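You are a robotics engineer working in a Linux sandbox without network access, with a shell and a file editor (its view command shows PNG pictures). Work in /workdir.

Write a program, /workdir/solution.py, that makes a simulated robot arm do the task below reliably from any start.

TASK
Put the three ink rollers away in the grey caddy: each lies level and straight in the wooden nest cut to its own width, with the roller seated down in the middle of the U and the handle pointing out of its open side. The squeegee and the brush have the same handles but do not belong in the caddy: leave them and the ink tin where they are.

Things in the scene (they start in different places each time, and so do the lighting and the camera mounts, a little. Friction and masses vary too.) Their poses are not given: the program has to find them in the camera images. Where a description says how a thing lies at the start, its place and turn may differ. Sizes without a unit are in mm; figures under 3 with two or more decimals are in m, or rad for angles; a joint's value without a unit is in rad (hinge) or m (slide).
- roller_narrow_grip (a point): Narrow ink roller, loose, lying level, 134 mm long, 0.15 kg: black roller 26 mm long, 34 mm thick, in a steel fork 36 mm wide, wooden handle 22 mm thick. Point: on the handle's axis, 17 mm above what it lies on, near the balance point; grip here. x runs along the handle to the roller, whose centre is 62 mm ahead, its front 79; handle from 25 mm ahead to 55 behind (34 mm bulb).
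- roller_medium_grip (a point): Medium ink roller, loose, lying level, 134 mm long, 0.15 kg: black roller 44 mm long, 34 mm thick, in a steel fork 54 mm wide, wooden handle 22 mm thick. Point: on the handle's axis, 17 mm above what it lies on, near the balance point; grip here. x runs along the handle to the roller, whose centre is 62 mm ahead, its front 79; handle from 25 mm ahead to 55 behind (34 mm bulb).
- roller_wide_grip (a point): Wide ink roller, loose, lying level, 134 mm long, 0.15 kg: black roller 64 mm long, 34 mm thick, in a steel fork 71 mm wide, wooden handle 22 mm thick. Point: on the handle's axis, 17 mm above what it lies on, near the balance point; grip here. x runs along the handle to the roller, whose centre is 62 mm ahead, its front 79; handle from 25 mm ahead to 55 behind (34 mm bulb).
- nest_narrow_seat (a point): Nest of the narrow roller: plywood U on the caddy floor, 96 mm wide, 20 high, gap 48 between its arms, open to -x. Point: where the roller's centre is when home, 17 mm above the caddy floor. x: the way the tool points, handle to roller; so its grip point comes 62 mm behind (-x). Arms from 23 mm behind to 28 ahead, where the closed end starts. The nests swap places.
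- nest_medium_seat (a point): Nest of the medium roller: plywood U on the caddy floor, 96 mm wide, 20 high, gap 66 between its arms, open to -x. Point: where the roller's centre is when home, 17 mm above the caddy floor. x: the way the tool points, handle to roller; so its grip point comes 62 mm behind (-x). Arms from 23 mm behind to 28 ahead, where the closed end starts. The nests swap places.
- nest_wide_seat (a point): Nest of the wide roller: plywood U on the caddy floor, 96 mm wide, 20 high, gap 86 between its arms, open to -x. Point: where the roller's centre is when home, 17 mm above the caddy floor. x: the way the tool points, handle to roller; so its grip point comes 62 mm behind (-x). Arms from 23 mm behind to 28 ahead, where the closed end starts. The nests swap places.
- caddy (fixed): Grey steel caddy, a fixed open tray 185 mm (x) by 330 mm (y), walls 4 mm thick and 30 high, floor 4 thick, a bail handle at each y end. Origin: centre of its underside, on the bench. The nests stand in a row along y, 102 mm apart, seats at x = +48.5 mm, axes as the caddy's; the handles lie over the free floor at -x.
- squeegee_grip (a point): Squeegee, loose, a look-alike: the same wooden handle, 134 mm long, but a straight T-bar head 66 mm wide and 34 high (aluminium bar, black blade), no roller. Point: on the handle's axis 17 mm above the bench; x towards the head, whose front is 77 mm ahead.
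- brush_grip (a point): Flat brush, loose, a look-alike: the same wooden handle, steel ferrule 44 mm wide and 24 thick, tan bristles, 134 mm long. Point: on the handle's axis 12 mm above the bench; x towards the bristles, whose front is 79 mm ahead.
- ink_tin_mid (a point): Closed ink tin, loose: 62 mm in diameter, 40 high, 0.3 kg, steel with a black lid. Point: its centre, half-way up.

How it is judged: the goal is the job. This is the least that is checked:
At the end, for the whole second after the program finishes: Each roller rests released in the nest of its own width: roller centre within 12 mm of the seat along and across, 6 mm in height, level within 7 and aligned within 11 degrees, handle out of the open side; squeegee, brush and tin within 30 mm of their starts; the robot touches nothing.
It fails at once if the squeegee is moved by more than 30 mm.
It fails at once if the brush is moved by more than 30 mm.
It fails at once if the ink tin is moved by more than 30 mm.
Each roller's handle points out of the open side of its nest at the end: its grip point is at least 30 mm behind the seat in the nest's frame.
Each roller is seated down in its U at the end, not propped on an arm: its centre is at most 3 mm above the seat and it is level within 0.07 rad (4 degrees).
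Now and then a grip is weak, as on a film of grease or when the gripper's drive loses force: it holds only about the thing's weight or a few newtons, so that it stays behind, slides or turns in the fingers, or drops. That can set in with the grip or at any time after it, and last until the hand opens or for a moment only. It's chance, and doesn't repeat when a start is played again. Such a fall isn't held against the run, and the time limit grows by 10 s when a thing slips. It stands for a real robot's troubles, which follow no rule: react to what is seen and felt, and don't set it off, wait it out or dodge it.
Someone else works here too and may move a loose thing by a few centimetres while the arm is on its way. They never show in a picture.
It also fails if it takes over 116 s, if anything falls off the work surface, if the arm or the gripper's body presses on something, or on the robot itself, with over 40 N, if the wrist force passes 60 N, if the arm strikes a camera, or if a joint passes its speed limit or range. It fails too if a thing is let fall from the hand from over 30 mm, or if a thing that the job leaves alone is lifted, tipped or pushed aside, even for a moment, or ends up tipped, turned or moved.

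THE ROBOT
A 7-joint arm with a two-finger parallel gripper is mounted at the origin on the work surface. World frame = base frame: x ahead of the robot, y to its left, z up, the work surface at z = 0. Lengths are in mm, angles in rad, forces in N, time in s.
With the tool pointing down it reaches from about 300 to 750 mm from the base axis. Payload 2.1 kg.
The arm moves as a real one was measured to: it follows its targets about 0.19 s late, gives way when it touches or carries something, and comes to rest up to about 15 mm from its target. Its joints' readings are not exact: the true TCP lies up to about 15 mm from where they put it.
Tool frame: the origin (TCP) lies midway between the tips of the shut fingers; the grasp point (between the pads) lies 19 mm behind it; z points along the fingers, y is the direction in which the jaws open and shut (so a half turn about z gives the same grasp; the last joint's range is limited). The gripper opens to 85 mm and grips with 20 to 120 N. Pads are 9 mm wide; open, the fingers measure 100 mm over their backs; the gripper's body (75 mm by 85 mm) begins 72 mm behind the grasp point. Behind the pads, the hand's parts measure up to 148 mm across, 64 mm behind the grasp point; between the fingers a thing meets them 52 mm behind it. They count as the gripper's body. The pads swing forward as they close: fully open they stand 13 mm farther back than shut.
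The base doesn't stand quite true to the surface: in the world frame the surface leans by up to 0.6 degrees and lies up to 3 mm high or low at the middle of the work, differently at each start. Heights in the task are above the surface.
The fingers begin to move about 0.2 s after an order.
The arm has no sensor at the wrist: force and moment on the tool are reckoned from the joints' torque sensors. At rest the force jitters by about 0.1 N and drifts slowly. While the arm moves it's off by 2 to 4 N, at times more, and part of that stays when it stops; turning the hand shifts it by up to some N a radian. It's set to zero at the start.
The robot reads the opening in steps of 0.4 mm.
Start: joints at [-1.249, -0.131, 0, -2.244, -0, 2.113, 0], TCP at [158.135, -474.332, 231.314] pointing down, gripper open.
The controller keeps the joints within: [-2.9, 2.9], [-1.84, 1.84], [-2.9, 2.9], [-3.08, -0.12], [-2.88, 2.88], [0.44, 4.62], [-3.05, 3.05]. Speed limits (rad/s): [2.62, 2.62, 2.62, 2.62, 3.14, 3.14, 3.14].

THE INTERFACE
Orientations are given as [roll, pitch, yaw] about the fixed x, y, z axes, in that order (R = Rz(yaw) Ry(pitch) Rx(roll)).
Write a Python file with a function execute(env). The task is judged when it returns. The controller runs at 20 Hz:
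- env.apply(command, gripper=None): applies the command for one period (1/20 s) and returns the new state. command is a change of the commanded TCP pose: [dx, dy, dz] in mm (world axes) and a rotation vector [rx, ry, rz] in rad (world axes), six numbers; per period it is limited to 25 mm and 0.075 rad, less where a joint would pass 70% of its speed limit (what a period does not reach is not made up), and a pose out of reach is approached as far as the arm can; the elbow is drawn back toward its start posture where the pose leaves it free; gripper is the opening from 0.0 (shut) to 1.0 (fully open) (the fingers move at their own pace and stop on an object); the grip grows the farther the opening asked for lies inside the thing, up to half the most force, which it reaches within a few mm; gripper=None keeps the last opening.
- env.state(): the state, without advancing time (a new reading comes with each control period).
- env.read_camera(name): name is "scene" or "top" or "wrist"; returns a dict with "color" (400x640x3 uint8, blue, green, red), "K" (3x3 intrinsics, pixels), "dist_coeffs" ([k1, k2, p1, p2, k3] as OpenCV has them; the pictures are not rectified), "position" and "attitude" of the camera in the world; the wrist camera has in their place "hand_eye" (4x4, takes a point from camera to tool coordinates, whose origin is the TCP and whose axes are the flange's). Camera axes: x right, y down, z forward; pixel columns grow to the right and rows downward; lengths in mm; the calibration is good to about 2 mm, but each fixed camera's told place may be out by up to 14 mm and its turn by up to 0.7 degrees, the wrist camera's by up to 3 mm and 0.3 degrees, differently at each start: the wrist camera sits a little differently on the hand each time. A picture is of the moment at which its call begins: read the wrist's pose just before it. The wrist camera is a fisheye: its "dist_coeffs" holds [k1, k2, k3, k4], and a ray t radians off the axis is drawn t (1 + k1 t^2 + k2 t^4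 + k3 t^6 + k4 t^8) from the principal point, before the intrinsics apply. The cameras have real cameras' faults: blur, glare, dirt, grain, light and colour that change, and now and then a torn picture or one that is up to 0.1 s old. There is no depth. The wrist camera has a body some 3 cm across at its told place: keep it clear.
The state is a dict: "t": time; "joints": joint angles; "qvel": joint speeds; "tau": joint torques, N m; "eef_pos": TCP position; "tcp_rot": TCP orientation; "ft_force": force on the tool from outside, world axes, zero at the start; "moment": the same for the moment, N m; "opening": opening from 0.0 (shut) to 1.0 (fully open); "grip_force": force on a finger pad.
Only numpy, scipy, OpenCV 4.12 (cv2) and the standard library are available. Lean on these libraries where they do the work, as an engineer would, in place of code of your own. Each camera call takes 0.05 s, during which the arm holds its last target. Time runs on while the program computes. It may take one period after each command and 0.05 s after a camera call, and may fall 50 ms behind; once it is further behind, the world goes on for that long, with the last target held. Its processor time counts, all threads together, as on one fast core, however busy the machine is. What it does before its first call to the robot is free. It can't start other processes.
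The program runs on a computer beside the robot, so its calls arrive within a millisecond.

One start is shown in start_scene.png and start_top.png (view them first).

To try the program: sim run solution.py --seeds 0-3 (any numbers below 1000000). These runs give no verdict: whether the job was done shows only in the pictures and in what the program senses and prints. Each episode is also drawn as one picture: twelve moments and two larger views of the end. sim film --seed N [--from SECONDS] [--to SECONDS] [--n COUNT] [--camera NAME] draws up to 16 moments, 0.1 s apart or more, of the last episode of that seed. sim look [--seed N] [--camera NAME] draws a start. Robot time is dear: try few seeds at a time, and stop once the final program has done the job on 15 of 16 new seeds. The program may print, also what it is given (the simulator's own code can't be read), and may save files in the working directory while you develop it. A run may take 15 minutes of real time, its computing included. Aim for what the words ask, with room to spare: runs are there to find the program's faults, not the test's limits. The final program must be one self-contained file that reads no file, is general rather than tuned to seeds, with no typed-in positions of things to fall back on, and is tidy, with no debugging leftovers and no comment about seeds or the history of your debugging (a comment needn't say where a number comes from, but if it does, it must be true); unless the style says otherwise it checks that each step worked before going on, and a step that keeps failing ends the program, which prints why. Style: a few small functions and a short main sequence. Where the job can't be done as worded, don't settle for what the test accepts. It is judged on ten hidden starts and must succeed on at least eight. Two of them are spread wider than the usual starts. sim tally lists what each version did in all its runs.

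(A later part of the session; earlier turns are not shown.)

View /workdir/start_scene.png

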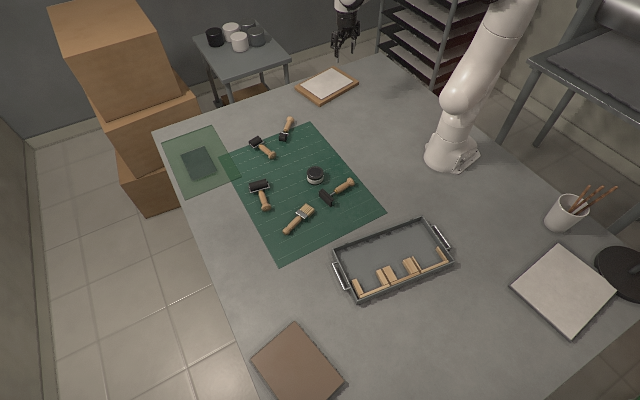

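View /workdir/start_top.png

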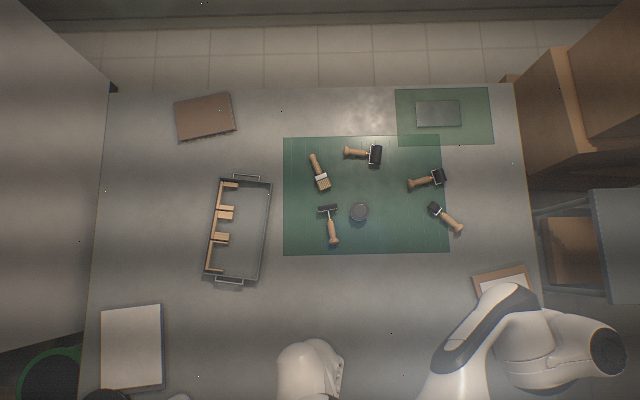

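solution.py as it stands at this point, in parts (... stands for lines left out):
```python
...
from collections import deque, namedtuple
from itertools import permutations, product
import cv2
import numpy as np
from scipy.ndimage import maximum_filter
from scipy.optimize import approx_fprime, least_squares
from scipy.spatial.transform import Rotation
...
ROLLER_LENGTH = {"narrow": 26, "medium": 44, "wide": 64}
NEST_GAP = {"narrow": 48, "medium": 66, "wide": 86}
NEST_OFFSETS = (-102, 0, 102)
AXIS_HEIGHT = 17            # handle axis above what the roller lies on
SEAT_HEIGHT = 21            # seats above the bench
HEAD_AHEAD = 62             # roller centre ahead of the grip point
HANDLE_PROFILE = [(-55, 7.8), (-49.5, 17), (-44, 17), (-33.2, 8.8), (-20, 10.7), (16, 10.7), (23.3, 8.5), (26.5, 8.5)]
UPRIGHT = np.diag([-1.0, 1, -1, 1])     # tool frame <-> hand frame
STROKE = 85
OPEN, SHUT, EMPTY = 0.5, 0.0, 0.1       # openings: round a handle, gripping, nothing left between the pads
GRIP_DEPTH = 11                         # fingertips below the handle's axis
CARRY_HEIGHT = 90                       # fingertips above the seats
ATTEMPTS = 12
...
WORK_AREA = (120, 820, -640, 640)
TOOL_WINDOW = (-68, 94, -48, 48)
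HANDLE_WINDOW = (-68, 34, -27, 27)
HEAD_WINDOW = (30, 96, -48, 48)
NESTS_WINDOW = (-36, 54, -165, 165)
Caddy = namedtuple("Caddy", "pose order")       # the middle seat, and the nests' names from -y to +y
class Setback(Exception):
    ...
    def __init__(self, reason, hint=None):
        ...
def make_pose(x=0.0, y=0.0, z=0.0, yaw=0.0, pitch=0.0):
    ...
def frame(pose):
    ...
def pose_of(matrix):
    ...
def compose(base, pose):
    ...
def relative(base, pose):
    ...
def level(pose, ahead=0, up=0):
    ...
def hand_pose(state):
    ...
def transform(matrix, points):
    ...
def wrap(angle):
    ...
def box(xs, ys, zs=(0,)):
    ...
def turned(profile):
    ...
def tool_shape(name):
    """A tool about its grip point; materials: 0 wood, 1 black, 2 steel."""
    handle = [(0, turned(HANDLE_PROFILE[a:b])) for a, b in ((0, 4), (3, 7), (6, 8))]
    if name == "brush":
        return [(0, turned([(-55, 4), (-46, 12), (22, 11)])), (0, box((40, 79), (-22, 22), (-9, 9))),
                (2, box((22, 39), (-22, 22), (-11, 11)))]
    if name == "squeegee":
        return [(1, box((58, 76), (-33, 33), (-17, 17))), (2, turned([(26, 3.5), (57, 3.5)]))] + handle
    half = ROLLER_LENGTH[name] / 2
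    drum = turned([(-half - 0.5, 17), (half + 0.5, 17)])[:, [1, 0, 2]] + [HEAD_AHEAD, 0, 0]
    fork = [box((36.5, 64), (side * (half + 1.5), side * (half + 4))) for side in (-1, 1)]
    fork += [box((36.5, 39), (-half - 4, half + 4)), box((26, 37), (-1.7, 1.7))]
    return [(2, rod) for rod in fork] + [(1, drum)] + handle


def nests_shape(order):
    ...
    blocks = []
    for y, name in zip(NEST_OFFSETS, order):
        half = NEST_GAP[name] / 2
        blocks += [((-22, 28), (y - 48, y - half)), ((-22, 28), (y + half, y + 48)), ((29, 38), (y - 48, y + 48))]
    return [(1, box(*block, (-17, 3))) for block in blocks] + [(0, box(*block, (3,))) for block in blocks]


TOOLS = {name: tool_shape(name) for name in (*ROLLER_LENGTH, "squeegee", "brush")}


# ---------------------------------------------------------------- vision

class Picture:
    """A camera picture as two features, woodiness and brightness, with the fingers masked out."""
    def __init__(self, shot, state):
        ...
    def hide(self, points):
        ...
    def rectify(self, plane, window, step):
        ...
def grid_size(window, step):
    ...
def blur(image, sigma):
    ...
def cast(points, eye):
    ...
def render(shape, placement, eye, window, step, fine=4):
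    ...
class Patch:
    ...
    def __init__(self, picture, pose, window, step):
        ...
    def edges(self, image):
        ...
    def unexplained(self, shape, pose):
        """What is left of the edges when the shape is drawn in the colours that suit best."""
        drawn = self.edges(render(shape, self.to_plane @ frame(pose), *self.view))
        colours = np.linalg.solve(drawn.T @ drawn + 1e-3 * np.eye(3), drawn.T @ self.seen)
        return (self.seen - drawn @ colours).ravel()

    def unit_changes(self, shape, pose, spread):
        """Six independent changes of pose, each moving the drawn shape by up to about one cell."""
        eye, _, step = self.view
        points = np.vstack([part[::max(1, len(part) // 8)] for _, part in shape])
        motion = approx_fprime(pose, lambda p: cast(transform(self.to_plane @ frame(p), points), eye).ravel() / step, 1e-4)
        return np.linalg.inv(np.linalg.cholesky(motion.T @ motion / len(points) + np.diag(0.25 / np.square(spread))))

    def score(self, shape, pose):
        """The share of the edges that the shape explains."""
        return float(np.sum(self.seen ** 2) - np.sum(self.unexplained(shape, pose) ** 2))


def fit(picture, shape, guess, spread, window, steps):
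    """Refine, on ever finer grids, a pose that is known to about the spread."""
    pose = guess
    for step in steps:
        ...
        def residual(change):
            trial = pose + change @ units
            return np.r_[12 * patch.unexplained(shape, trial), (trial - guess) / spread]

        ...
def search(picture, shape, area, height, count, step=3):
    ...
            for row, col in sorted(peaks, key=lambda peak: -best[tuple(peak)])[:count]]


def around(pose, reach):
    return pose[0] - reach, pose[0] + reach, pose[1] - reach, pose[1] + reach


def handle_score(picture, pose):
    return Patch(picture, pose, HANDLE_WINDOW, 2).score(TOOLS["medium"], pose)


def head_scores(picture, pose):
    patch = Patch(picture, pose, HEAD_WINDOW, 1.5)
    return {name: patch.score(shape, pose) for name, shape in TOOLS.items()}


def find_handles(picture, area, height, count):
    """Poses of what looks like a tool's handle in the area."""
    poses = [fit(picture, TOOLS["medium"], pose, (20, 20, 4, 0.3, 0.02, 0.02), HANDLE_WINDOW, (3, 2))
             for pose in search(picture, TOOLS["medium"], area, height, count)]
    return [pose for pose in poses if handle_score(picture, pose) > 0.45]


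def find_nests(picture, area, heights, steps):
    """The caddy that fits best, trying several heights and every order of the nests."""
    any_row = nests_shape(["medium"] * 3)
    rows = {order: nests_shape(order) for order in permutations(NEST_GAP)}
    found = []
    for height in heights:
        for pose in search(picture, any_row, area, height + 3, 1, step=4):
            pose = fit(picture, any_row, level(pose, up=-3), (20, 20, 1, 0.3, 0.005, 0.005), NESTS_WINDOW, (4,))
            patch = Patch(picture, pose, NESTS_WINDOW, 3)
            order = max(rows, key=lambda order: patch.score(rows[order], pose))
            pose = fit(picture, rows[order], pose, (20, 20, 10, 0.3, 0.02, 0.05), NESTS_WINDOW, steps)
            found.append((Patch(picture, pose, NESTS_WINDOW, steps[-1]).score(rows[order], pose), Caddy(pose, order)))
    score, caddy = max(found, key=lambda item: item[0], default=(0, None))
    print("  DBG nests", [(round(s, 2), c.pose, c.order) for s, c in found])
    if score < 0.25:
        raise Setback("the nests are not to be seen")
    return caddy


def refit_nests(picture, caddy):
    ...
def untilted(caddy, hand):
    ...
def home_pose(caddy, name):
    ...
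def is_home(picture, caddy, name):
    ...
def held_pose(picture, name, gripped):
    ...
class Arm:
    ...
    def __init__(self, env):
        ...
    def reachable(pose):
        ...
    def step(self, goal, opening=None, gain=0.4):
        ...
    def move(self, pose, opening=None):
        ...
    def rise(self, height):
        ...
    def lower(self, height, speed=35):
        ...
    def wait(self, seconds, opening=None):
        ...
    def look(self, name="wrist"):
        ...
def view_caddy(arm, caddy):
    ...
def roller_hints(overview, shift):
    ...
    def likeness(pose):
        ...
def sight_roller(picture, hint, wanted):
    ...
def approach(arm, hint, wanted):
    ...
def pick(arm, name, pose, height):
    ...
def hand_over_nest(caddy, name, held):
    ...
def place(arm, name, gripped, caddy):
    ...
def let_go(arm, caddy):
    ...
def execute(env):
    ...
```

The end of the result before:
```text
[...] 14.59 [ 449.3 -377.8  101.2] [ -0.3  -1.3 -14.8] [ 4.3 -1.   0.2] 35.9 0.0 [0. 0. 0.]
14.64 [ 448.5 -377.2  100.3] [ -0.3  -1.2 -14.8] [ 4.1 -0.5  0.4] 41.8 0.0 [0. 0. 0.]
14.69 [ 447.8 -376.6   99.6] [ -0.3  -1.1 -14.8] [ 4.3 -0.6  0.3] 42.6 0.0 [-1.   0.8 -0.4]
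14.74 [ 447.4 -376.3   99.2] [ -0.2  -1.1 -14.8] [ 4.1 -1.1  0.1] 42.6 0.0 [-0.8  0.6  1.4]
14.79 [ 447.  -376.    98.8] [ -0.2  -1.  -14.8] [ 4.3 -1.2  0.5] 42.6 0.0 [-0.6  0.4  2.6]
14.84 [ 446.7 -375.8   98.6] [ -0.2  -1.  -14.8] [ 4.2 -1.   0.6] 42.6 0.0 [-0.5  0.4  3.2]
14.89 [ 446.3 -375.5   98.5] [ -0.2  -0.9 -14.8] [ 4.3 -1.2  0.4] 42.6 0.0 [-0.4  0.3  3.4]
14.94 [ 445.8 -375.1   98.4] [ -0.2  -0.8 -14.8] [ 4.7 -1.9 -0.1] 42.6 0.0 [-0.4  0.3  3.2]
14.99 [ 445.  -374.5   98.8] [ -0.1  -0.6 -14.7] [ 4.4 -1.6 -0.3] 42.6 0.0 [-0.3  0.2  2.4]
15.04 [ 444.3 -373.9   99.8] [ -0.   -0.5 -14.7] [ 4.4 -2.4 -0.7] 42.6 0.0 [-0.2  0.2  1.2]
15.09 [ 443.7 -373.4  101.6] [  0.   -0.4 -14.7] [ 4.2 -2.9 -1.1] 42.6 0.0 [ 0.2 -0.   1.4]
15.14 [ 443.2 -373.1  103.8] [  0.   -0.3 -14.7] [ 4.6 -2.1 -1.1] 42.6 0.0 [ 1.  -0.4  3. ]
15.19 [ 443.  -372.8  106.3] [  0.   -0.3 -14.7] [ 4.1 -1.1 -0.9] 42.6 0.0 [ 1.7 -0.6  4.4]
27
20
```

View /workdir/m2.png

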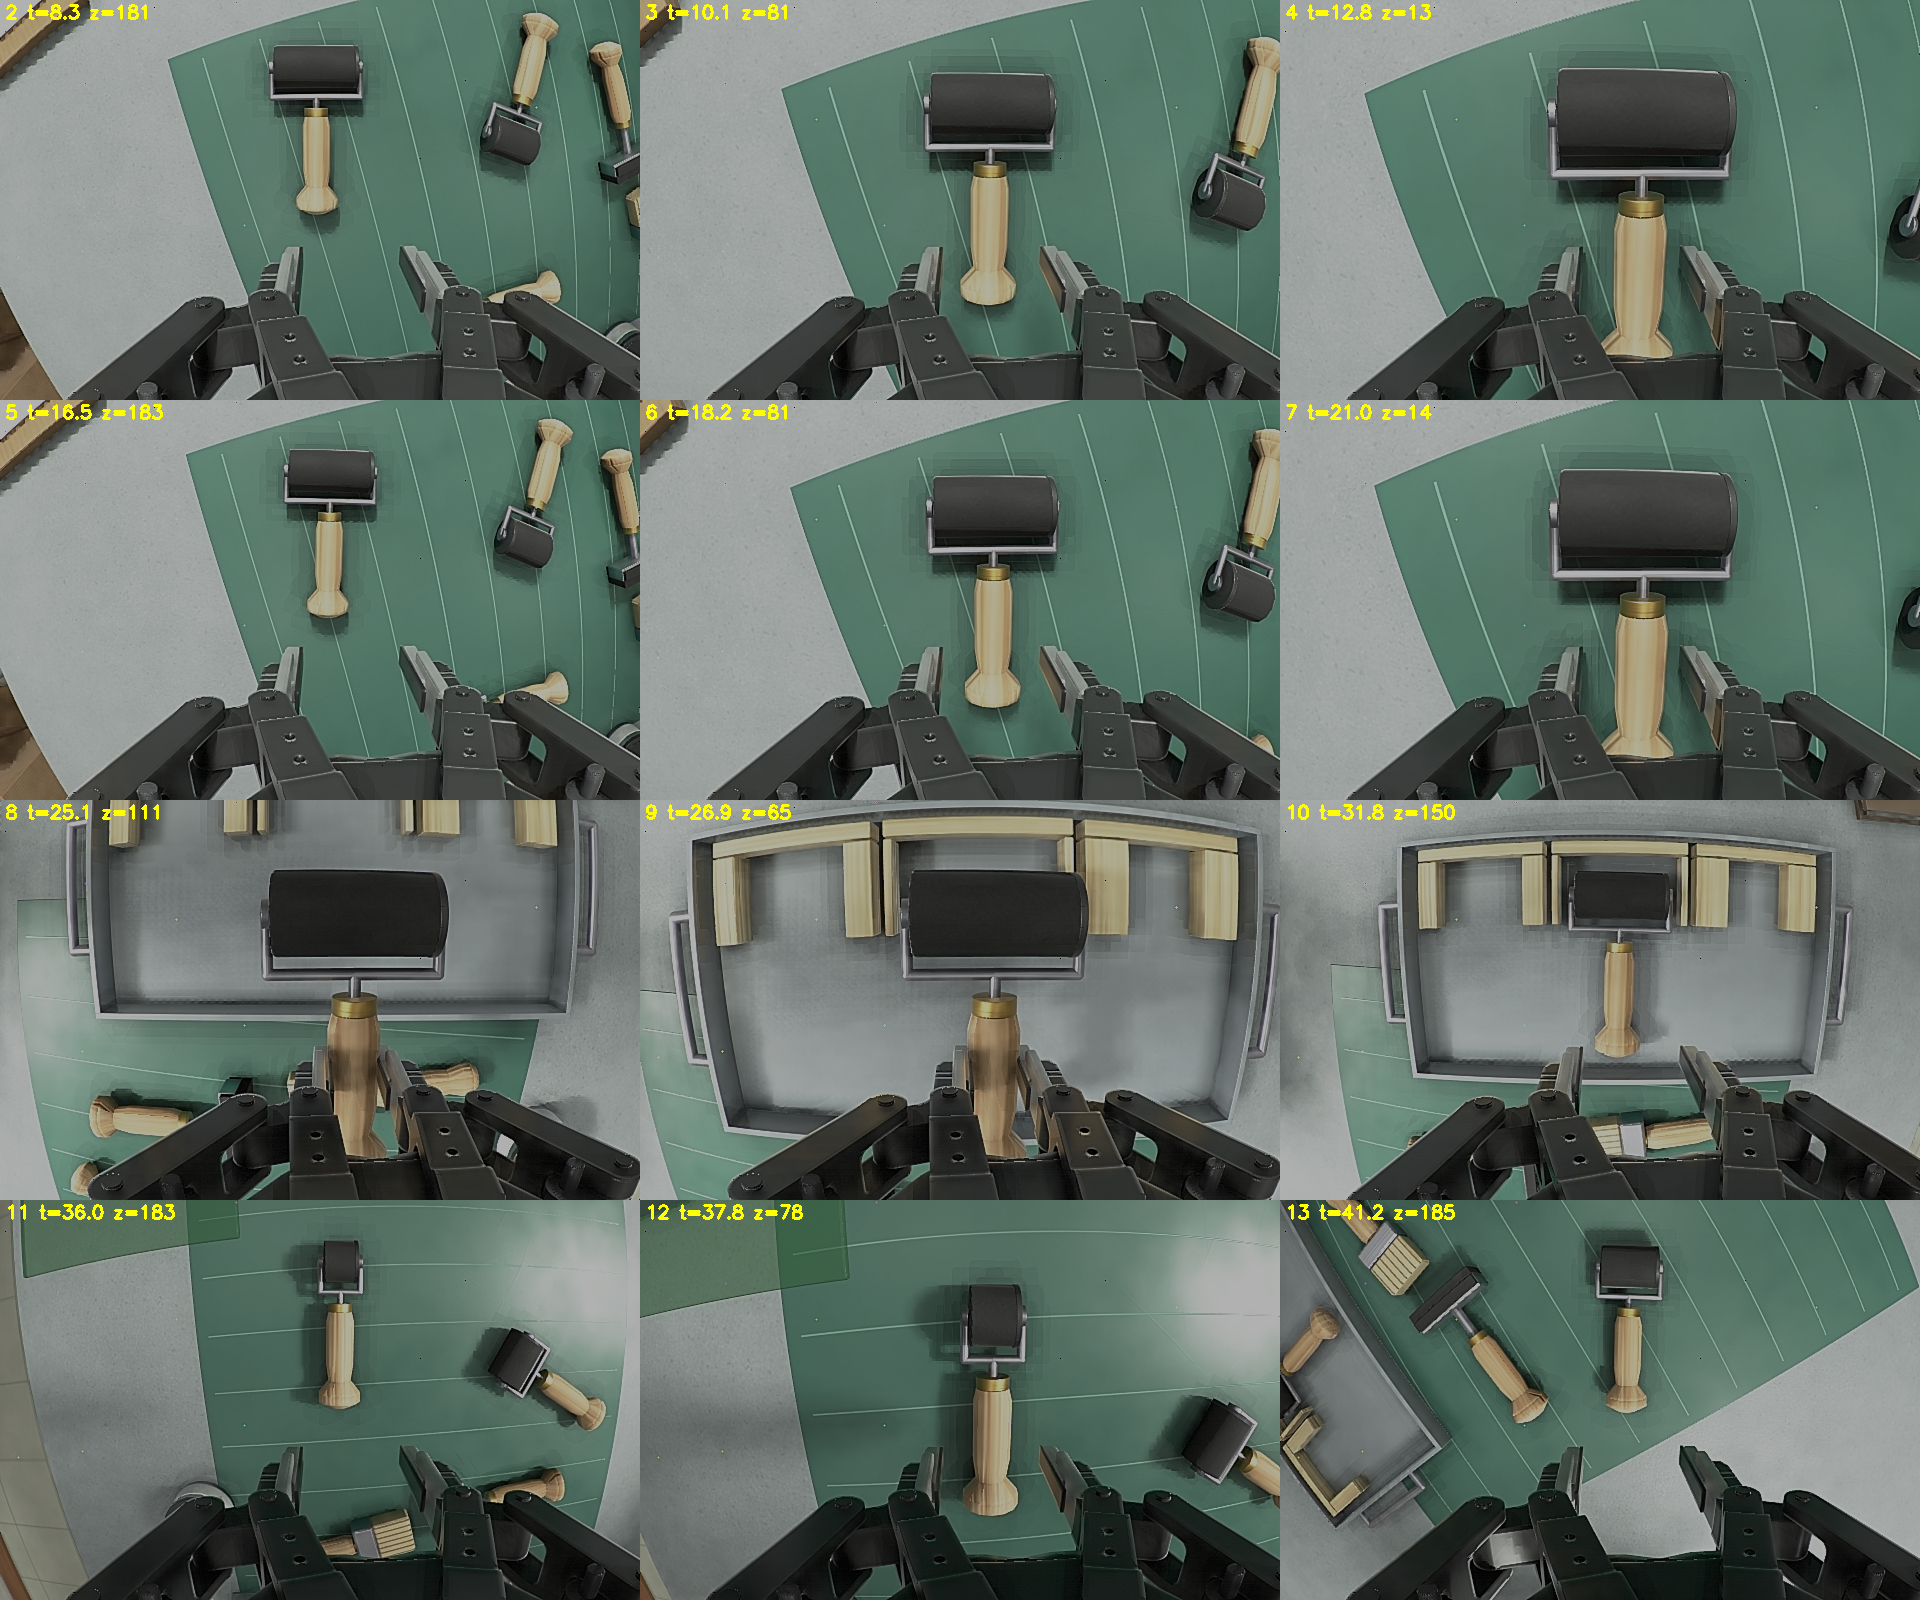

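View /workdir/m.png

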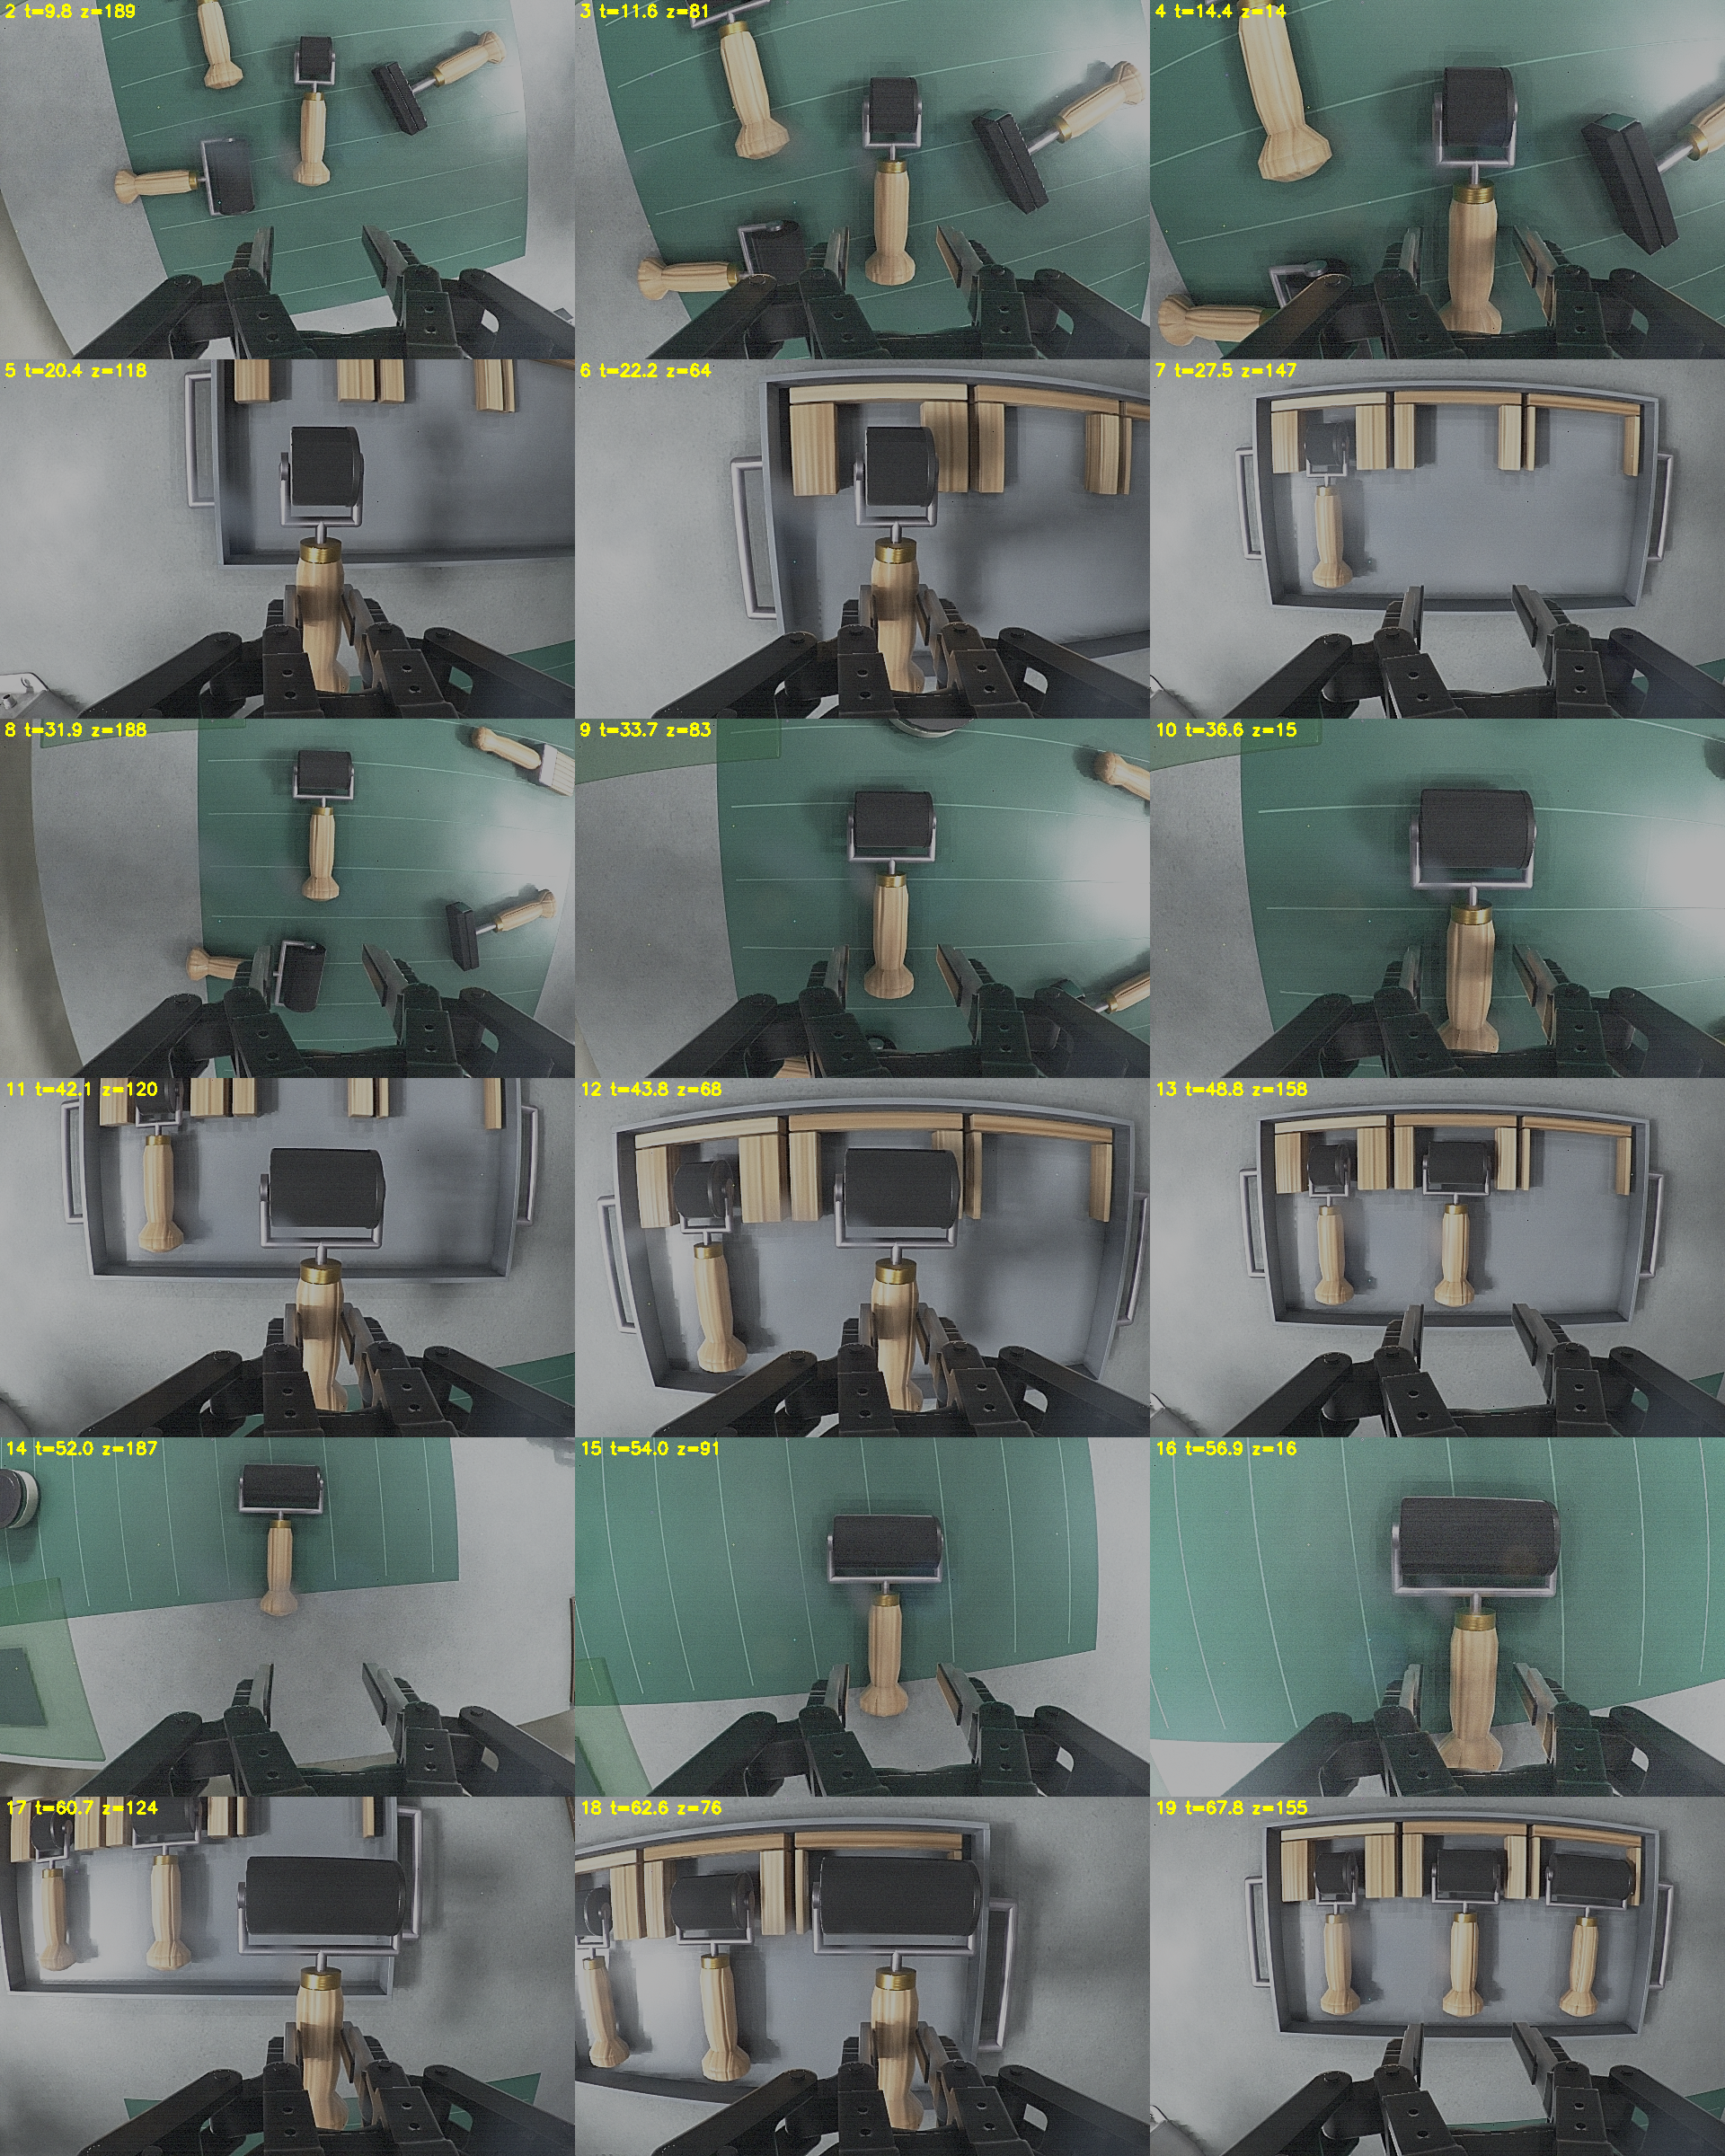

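```bash
cd /workdir; python3 - <<'E'
exec(open('ed.py').read())
sub('    if name == "brush":','    if name == "squeegee"','')
rep('(*ROLLER_LENGTH, "squeegee", "brush")}','(*ROLLER_LENGTH, "squeegee")}')
rep('''    def score(self, shape, pose):
        """The share of the edges that the shape explains."""
        return float(np.sum(self.seen ** 2) - np.sum(self.unexplained(shape, pose) ** 2))
''','''    def score(self, shape, pose, features=(0, 1)):
        """The share of these features' edges that the shape explains."""
        seen, left = (np.sum(edges[:, features] ** 2) for edges in (self.seen, self.unexplained(shape, pose)))
        return float((seen - left) / (seen + 1e-9))
''')
rep("return (self.seen - drawn @ colours).ravel()","return self.seen - drawn @ colours")
rep("patch.unexplained(shape, trial), ","patch.unexplained(shape, trial).ravel(), ")
sub("def handle_score","def find_nests",'''def handle_score(picture, pose):
    return Patch(picture, pose, HANDLE_WINDOW, 2).score(TOOLS["medium"], pose, features=[0])


def has_bristles(picture, pose):
    """Whether the head is as woody as the handle, as only the brush's is."""
    head, handle = (np.median(picture.rectify(frame(pose), window, 2)[0][..., 0])
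                    for window in ((50, 72, -10, 10), (-20, 20, -6, 6)))
    return head > 0.5 * handle


def find_handles(picture, area, height, count):
    """Poses of the handles in the area, other than the brush's."""
    poses = [fit(picture, TOOLS["medium"], pose, (20, 20, 6, 0.3, 0.02, 0.02), HANDLE_WINDOW, (3, 2))
             for pose in search(picture, TOOLS["medium"], area, height, count)]
    return [pose for pose in poses if handle_score(picture, pose) > 0.55 and not has_bristles(picture, pose)]


def identify(picture, pose):
    """Each kind of tool fitted to a handle, as (how well its head matches, name, pose), best first."""
    patch = Patch(picture, pose, HEAD_WINDOW, 1.5)
    fits = {name: fit(picture, shape, pose, (4, 4, 6, 0.05, 0.07, 0.07), TOOL_WINDOW, (2,)) for name, shape in TOOLS.items()}
    return sorted(((patch.score(TOOLS[name], pose), name, pose) for name, pose in fits.items()), key=lambda item: -item[0])


''')
save()
E
cat > t8.py <<'E'
from solution import *
import pickle,glob,sys
from multiprocessing import Pool
np.set_printoptions(precision=2,suppress=True,linewidth=170)
def job(f):
    rec,_=pickle.load(open(f,'rb'));out=[]
    for i,r in enumerate(rec):
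        p=Picture(*r);top=p.hand_eye is None
        if not top and (r[1]['opening']<.4 or p.hand[2]<50):continue
        for q in search(p,TOOLS['medium'],WORK_AREA if top else around(level(p.hand,25),180),17 if top else 21,14 if top else 7):
            q=fit(p,TOOLS['medium'],q,(20,20,6,.3,.02,.02),HANDLE_WINDOW,(3,2));h=handle_score(p,q)
            if h>.4:
                I=identify(p,q);rel=relative(p.hand,q)
                vis=Patch(p,q,TOOL_WINDOW,3).clear.mean()
                out.append('%s %2d %s h=%.2f br=%d vis=%.2f %s %s %.2f %s %.2f'%(f[3:8],i,'top' if top else 'z%3.0f'%p.hand[2],h,has_bristles(p,q),vis,q[[0,1,3]].round(1),I[0][1],I[0][0],I[1][1],I[1][0]))
    return out
if __name__=='__main__':
    for o in Pool(4).map(job,sys.argv[1:]):print('\n'.join(o))
E
OMP_NUM_THREADS=1 OPENBLAS_NUM_THREADS=1 python3 t8.py d/r16260* d/r16217* d/r16210* d/r15939* d/r15863*
```

```text
16260  0 top h=0.81 br=0 vis=1.00 [ 428.2 -357.6    2.9] wide 0.67 medium 0.36
16260  0 top h=0.79 br=0 vis=1.00 [ 418.5 -162.8   -0.5] medium 0.46 wide 0.28
16260  0 top h=0.81 br=0 vis=1.00 [460.5 -61.6   0.1] squeegee 0.05 wide 0.02
16260  0 top h=0.83 br=0 vis=1.00 [ 623.1 -222.4   -1.6] narrow 0.38 medium 0.11
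16260  0 top h=0.42 br=0 vis=1.00 [ 393.9 -148.4    2.6] narrow 0.01 medium 0.00
16260  0 top h=0.42 br=0 vis=1.00 [433.1 -64.6  -3. ] medium 0.01 narrow 0.01
16260  0 top h=0.41 br=0 vis=1.00 [ 624.6 -193.2    1.5] narrow 0.02 wide 0.01
16260  0 top h=0.49 br=1 vis=1.00 [643.3 -19.5  -2.9] medium 0.30 narrow 0.08
16260  2 z181 h=0.86 br=0 vis=1.00 [ 441.  -377.     2.9] wide 0.64 medium 0.39
16260  2 z181 h=0.82 br=0 vis=0.98 [ 428.2 -182.6   -0.5] medium 0.28 narrow 0.16
16260  3 z 81 h=0.89 br=0 vis=0.84 [ 442.5 -372.3    2.9] wide 0.67 medium 0.37
16260  5 z183 h=0.86 br=0 vis=1.00 [ 443.2 -382.9    2.9] wide 0.69 medium 0.42
16260  6 z 81 h=0.89 br=0 vis=0.83 [ 445.4 -378.3    2.9] wide 0.68 medium 0.35
16260 10 z150 h=0.93 br=0 vis=0.95 [603.7  97.    1.6] wide 0.11 medium 0.04
16260 10 z150 h=0.41 br=0 vis=0.83 [607.1  70.   -1.4] medium 0.04 wide 0.04
16260 11 z183 h=0.76 br=0 vis=1.00 [ 639.8 -237.4   -1.6] narrow 0.48 medium 0.07
16260 12 z 78 h=0.78 br=0 vis=0.81 [ 638.6 -231.9   -1.6] narrow 0.41 wide 0.06
16260 13 z185 h=0.90 br=0 vis=1.00 [475.7 -76.8   0.1] squeegee 0.17 wide 0.03
16260 13 z185 h=0.87 br=0 vis=1.00 [ 433.6 -178.8   -0.5] medium 0.34 wide 0.16
16260 14 z 79 h=0.91 br=0 vis=0.80 [ 431.5 -174.    -0.5] medium 0.31 wide 0.17
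16260 14 z 79 h=0.86 br=0 vis=0.66 [475.6 -69.    0.1] squeegee 0.15 wide 0.07
16260 18 z141 h=0.92 br=0 vis=0.99 [501.6  87.7   1.6] wide 0.15 medium 0.09
16260 18 z141 h=0.92 br=0 vis=0.94 [603.4  97.    1.7] wide 0.09 medium 0.04
16260 18 z141 h=0.41 br=0 vis=0.82 [607.1  69.5  -1.4] wide 0.05 medium 0.04
16260 19 z185 h=0.90 br=0 vis=1.00 [479.6 -76.1   0.1] squeegee 0.40 wide 0.04
16260 19 z185 h=0.40 br=0 vis=0.93 [451.7 -79.7  -3. ] medium 0.03 wide 0.03
16260 19 z185 h=0.91 br=0 vis=1.00 [497.7  90.1   1.6] wide 0.42 medium 0.33
16260 20 top h=0.83 br=0 vis=1.00 [460.5 -61.9   0.1] squeegee 0.08 wide 0.03
16260 20 top h=0.83 br=0 vis=1.00 [ 623.1 -222.4   -1.6] narrow 0.38 medium 0.10
16260 20 top h=0.43 br=0 vis=1.00 [433.  -64.7  -3. ] wide 0.01 squeegee 0.01
16260 20 top h=0.81 br=0 vis=1.00 [483.8 102.1   1.6] wide 0.11 medium 0.10
16260 20 top h=0.49 br=1 vis=1.00 [643.3 -19.3  -2.9] medium 0.28 narrow 0.09
16260 20 top h=0.84 br=0 vis=1.00 [584.4 109.9   1.6] wide 0.10 medium 0.01
16260 20 top h=0.43 br=0 vis=1.00 [587.6  82.3  -1.4] wide 0.04 medium 0.03
16260 21 z183 h=0.78 br=0 vis=1.00 [ 639.2 -237.7   -1.6] narrow 0.49 medium 0.08
16260 22 z 78 h=0.81 br=0 vis=0.80 [ 638.2 -231.5   -1.6] narrow 0.37 wide 0.06
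16260 26 z147 h=0.92 br=0 vis=0.98 [501.6  87.5   1.6] wide 0.19 medium 0.11
16260 26 z147 h=0.93 br=0 vis=0.94 [603.5  97.4   1.7] wide 0.11 medium 0.03
16260 26 z147 h=0.89 br=0 vis=0.98 [705.1 107.6   1.7] medium 0.09 narrow 0.08
16260 26 z147 h=0.40 br=0 vis=0.83 [607.1  70.2  -1.4] narrow 0.04 wide 0.04
16217  0 top h=0.83 br=0 vis=1.00 [ 420.8 -140.9    0.4] squeegee 0.08 wide 0.05
16217  0 top h=0.50 br=1 vis=1.00 [ 439.6 -315.     3. ] medium 0.13 narrow 0.04
16217  0 top h=0.76 br=0 vis=1.00 [714.3 -82.6   3. ] wide 0.40 medium 0.21
16217  0 top h=0.82 br=0 vis=1.00 [ 569.4 -109.2   -1.8] narrow 0.53 wide 0.09
16217  0 top h=0.41 br=0 vis=1.00 [ 395.2 -149.7   -2.8] medium 0.01 narrow 0.01
16217  0 top h=0.80 br=0 vis=1.00 [ 640.  -212.4   -1.6] medium 0.43 wide 0.18
16217  0 top h=0.42 br=0 vis=1.00 [575.5 -81.5   1.4] wide 0.01 narrow 0.01
16217  0 top h=0.44 br=0 vis=1.00 [ 640.4 -184.9    1.6] medium 0.00 squeegee 0.00
16217  2 z189 h=0.81 br=0 vis=1.00 [ 578.5 -117.    -1.8] narrow 0.66 wide 0.04
16217  2 z189 h=0.84 br=1 vis=0.60 [ 650.1 -223.6   -1.6] wide 0.23 narrow 0.00
16217  2 z189 h=0.92 br=0 vis=0.99 [726.4 -91.6   3. ] wide 0.49 medium 0.33
16217  2 z189 h=0.43 br=0 vis=0.94 [584.3 -90.7   1.4] wide 0.01 narrow 0.01
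16217  2 z189 h=0.80 br=0 vis=1.00 [ 429.6 -150.6    0.3] squeegee 0.48 wide 0.13
16217  3 z 81 h=0.91 br=0 vis=0.81 [ 576.9 -111.1   -1.8] narrow 0.59 wide 0.07
16217  3 z 81 h=0.78 br=0 vis=0.72 [ 648.2 -218.4   -1.6] medium 0.83 wide 0.49
16217  3 z 81 h=0.42 br=0 vis=0.51 [581.6 -85.1   1.4] medium 0.29 wide 0.18
16217  3 z 81 h=0.63 br=0 vis=0.98 [ 427.8 -146.6    0.3] squeegee 0.40 wide 0.08
16217  7 z147 h=0.76 br=0 vis=0.99 [322.9 281.2   1.5] medium 0.13 narrow 0.05
16217  8 z188 h=0.88 br=0 vis=1.00 [ 644.  -224.6   -1.6] medium 0.57 wide 0.20
16217  8 z188 h=0.42 br=0 vis=0.95 [ 643.  -195.9    1.6] squeegee 0.01 wide 0.01
16217  9 z 83 h=0.89 br=0 vis=0.82 [ 642.9 -217.8   -1.6] medium 0.45 narrow 0.09
16217  9 z 83 h=0.41 br=0 vis=0.54 [ 641.5 -191.1    1.7] medium 0.28 wide 0.23
16217 13 z158 h=0.77 br=0 vis=0.99 [323.9 282.2   1.5] medium 0.18 narrow 0.04
16217 13 z158 h=0.69 br=0 vis=0.95 [429.8 279.    1.5] wide 0.24 medium 0.15
16217 14 z187 h=0.81 br=0 vis=1.00 [724.1 -96.9   3. ] wide 0.65 medium 0.22
16217 14 z187 h=0.40 br=0 vis=0.93 [ 751.1 -100.3   -0.1] wide 0.02 medium 0.02
16217 15 z 91 h=0.92 br=0 vis=0.83 [725.6 -91.9   3. ] wide 0.49 medium 0.19
16217 15 z 91 h=0.41 br=0 vis=0.56 [752.7 -94.3  -0.1] medium 0.33 narrow 0.18
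16217 19 z155 h=0.83 br=0 vis=0.99 [535.5 271.9   1.5] wide 0.07 squeegee 0.04
16217 19 z155 h=0.77 br=0 vis=1.00 [324.  282.    1.5] medium 0.16 narrow 0.06
16217 19 z155 h=0.68 br=0 vis=0.97 [429.9 278.8   1.5] wide 0.26 medium 0.12
16210  0 top h=0.82 br=0 vis=1.00 [657.1 -37.7   1. ] medium 0.45 wide 0.10
16210  0 top h=0.81 br=0 vis=1.00 [ 646.9 -142.3    0.5] squeegee 0.38 wide 0.05
16210  0 top h=0.84 br=0 vis=1.00 [ 539.2 -213.     2.7] narrow 0.37 wide 0.13
16210  0 top h=0.79 br=0 vis=1.00 [ 370.2 -263.8    0.9] wide 0.53 medium 0.24
16210  0 top h=0.62 br=1 vis=1.00 [447.3 -34.2   2.9] medium 0.42 narrow 0.07
16210  0 top h=0.52 br=0 vis=1.00 [477.7 -40.5  -0.2] narrow 0.02 medium 0.01
16210  0 top h=0.47 br=1 vis=1.00 [ 248.8 -562.    -1.3] squeegee 0.02 narrow 0.02
16210  2 z181 h=0.90 br=0 vis=1.00 [ 546.5 -227.1    2.7] narrow 0.57 wide 0.14
16210  2 z181 h=0.89 br=0 vis=0.76 [ 654.4 -155.1    0.5] squeegee 0.23 wide 0.17
16210  2 z181 h=0.87 br=0 vis=1.00 [662.9 -50.7   1. ] medium 0.69 wide 0.31
16210  3 z 73 h=0.91 br=0 vis=0.83 [ 547.9 -222.6    2.7] narrow 0.54 wide 0.10
16210  3 z 73 h=0.81 br=1 vis=0.29 [661.6 -44.6   1. ] narrow 0.00 medium 0.00
16210  3 z 73 h=0.70 br=0 vis=0.50 [ 381.1 -270.7    0.9] wide 0.21 medium 0.20
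16210  3 z 73 h=0.53 br=0 vis=0.48 [ 356.6 -302.9   -2.1] medium 0.42 wide 0.42
16210  7 z150 h=0.91 br=0 vis=0.95 [595.2 148.1   1.7] medium 0.11 narrow 0.03
16210  8 z182 h=0.90 br=0 vis=0.98 [668.9 -52.2   1. ] medium 0.53 narrow 0.30
16210  8 z182 h=0.89 br=0 vis=0.69 [ 661.  -154.     0.5] squeegee 0.49 wide 0.08
16210  8 z182 h=0.80 br=0 vis=0.61 [591.  147.3   1.7] narrow 0.21 medium 0.17
16210  9 z 76 h=0.89 br=0 vis=0.84 [667.6 -48.5   1. ] medium 0.48 narrow 0.21
16210  9 z 76 h=0.72 br=0 vis=0.50 [588.4 151.4   1.7] wide 0.22 medium 0.17
16210  9 z 76 h=0.46 br=1 vis=0.30 [604.1 -77.4   3. ] narrow -0.00 medium -0.00
16210 13 z141 h=0.89 br=0 vis=1.00 [488.8 137.3   1.7] medium 0.17 wide 0.11
16210 13 z141 h=0.90 br=0 vis=0.94 [594.9 148.1   1.7] medium 0.12 narrow 0.03
16210 14 z185 h=0.89 br=0 vis=0.99 [ 377.6 -280.1    0.9] wide 0.61 medium 0.31
16210 15 z 70 h=0.92 br=0 vis=0.85 [ 377.7 -276.9    0.9] wide 0.62 medium 0.30
16210 19 z147 h=0.90 br=0 vis=0.99 [488.9 137.    1.7] medium 0.21 wide 0.15
16210 19 z147 h=0.92 br=0 vis=0.96 [595.1 149.9   1.7] medium 0.10 narrow 0.09
16210 19 z147 h=0.88 br=0 vis=0.99 [702.2 163.2   1.7] wide 0.17 medium 0.11
15939  0 top h=0.83 br=0 vis=1.00 [ 486.  -106.6   -2.1] narrow 0.43 medium 0.23
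15939  0 top h=0.84 br=0 vis=1.00 [ 510.9 -283.5    0.6] wide 0.62 medium 0.27
15939  0 top h=0.80 br=0 vis=1.00 [613.  -87.   -0.3] medium 0.57 wide 0.13
15939  0 top h=0.76 br=0 vis=1.00 [756.2 -33.5   0.3] squeegee 0.42 wide 0.19
15939  0 top h=0.65 br=1 vis=1.00 [ 345.  -208.6    2.8] medium 0.32 narrow 0.06
15939  0 top h=0.53 br=0 vis=1.00 [ 372.7 -219.3   -0.3] squeegee 0.01 medium 0.00
15939  0 top h=0.46 br=1 vis=1.00 [ 256.5 -581.2   -1.3] narrow 0.02 medium 0.01
15939  2 z184 h=0.81 br=0 vis=1.00 [478.3 -89.8  -2.1] narrow 0.39 medium 0.19
15939  2 z184 h=0.72 br=0 vis=0.77 [619.3 -89.2  -0.3] medium 0.49 wide 0.23
15939  3 z 74 h=0.87 br=0 vis=0.81 [477.2 -83.8  -2.1] narrow 0.34 medium 0.18
15939  7 z151 h=0.87 br=0 vis=0.95 [582.1 121.6   1.3] narrow 0.08 medium 0.05
15939  8 z184 h=0.88 br=0 vis=1.00 [615.9 -92.3  -0.4] medium 0.47 wide 0.14
15939  8 z184 h=0.85 br=0 vis=0.55 [760.1 -38.3   0.3] wide 0.02 medium 0.01
15939  8 z184 h=0.41 br=0 vis=0.85 [734.4 -46.7  -2.8] wide 0.01 narrow 0.00
15939  9 z 75 h=0.88 br=0 vis=0.81 [612.1 -87.7  -0.3] medium 0.29 wide 0.06
15939  9 z 75 h=0.82 br=0 vis=0.57 [757.7 -33.4   0.3] medium 0.18 squeegee 0.11
15939  9 z 75 h=0.40 br=1 vis=0.27 [578.7 -31.8   1.6] narrow 0.00 medium 0.00
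15939 13 z141 h=0.92 br=0 vis=0.99 [481.9 147.2   1.3] medium 0.12 narrow 0.06
15939 13 z141 h=0.86 br=0 vis=0.95 [581.4 121.7   1.3] medium 0.05 narrow 0.03
15939 14 z181 h=0.74 br=0 vis=0.97 [ 508.7 -290.1    0.6] wide 0.66 medium 0.36
15939 14 z181 h=0.65 br=0 vis=0.58 [ 370.  -225.9   -0.3] narrow 0.03 medium 0.02
15939 15 z 74 h=0.74 br=0 vis=0.83 [ 508.9 -286.2    0.6] wide 0.73 medium 0.40
15939 23 z150 h=0.89 br=0 vis=0.99 [482.4 147.1   1.3] medium 0.11 narrow 0.05
15939 23 z150 h=0.78 br=0 vis=0.96 [582.1 121.8   1.3] narrow 0.09 medium 0.05
15939 23 z150 h=0.63 br=0 vis=0.99 [683.9  96.4   1.3] wide 0.21 medium 0.19
15939 24 z180 h=0.85 br=0 vis=1.00 [580.8 119.6   1.3] narrow 0.12 medium 0.05
15939 24 z180 h=0.74 br=0 vis=1.00 [680.   94.4   1.3] wide 0.19 medium 0.09
15939 25 z 82 h=0.72 br=0 vis=0.83 [678.2  97.2   1.3] wide 0.19 medium 0.10
15939 25 z 82 h=0.87 br=0 vis=0.80 [578.3 123.    1.3] narrow 0.13 medium 0.04
15939 33 z150 h=0.89 br=0 vis=0.98 [482.4 147.1   1.3] medium 0.13 wide 0.06
15939 33 z150 h=0.79 br=0 vis=0.96 [582.  121.8   1.3] narrow 0.10 medium 0.03
15939 33 z150 h=0.61 br=0 vis=0.99 [684.1  96.1   1.3] medium 0.21 wide 0.17
15939 34 z180 h=0.84 br=0 vis=1.00 [580.5 119.4   1.3] narrow 0.10 medium 0.04
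15939 34 z180 h=0.74 br=0 vis=1.00 [679.8  95.2   1.3] wide 0.17 medium 0.07
15863  0 top h=0.83 br=0 vis=1.00 [636.6 -99.8  -2.5] wide 0.29 medium 0.07
15863  0 top h=0.79 br=0 vis=1.00 [474.2 -46.6  -1.7] medium 0.46 wide 0.21
15863  0 top h=0.75 br=0 vis=1.00 [ 553.1 -226.2   -0.8] narrow 0.27 wide 0.12
15863  0 top h=0.54 br=1 vis=1.00 [ 634.9 -359.7    3. ] medium 0.41 narrow 0.06
15863  0 top h=0.74 br=0 vis=1.00 [351.5 -27.2   0.2] squeegee 0.28 wide 0.04
15863  0 top h=0.47 br=0 vis=1.00 [ 665.3 -363.2   -0.1] squeegee 0.03 narrow 0.01
15863  0 top h=0.41 br=0 vis=1.00 [324.9 -32.8  -2.9] narrow 0.03 medium 0.02
15863  0 top h=0.47 br=1 vis=1.00 [ 265.6 -568.8   -1.3] narrow 0.03 squeegee 0.02
15863  2 z184 h=0.83 br=0 vis=1.00 [468.4 -59.9  -1.7] medium 0.52 wide 0.27
15863  2 z184 h=0.85 br=0 vis=1.00 [ 631.1 -110.9   -2.5] wide 0.54 medium 0.26
15863  2 z184 h=0.60 br=0 vis=1.00 [345.3 -39.8   0.2] squeegee 0.31 wide 0.03
15863  3 z 74 h=0.82 br=0 vis=0.81 [466.7 -55.2  -1.7] medium 0.54 wide 0.27
15863  3 z 74 h=0.79 br=0 vis=0.95 [ 632.1 -104.3   -2.5] wide 0.42 medium 0.10
15863  3 z 74 h=0.47 br=0 vis=0.70 [343.4 -36.3   0.3] squeegee 0.30 narrow 0.05
15863  7 z148 h=0.77 br=0 vis=0.99 [667.9 190.9   1.4] medium 0.15 narrow 0.09
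15863  8 z184 h=0.91 br=0 vis=1.00 [ 558.  -251.7   -0.8] narrow 0.48 medium 0.11
15863  8 z184 h=0.40 br=0 vis=0.94 [ 540.1 -229.7    2.3] wide 0.01 squeegee 0.00
15863  8 z184 h=0.82 br=0 vis=0.97 [ 622.9 -114.7   -2.5] wide 0.51 medium 0.25
15863  9 z 77 h=0.93 br=0 vis=0.81 [ 555.9 -246.    -0.8] narrow 0.60 wide 0.11
15863 13 z144 h=0.93 br=0 vis=0.99 [459.7 225.8   1.4] narrow 0.10 medium 0.05
15863 13 z144 h=0.76 br=0 vis=0.96 [667.2 191.4   1.4] medium 0.15 wide 0.09
15863 14 z184 h=0.87 br=0 vis=1.00 [ 629.6 -115.7   -2.5] wide 0.53 medium 0.26
15863 15 z 78 h=0.86 br=0 vis=0.83 [ 629.1 -110.4   -2.5] wide 0.52 medium 0.28
15863 19 z154 h=0.93 br=0 vis=0.99 [460.6 226.2   1.4] narrow 0.15 medium 0.08
15863 19 z154 h=0.88 br=0 vis=0.96 [568.5 209.9   1.4] wide 0.12 medium 0.11
15863 19 z154 h=0.73 br=0 vis=0.97 [668.6 189.4   1.4] medium 0.19 narrow 0.12
```

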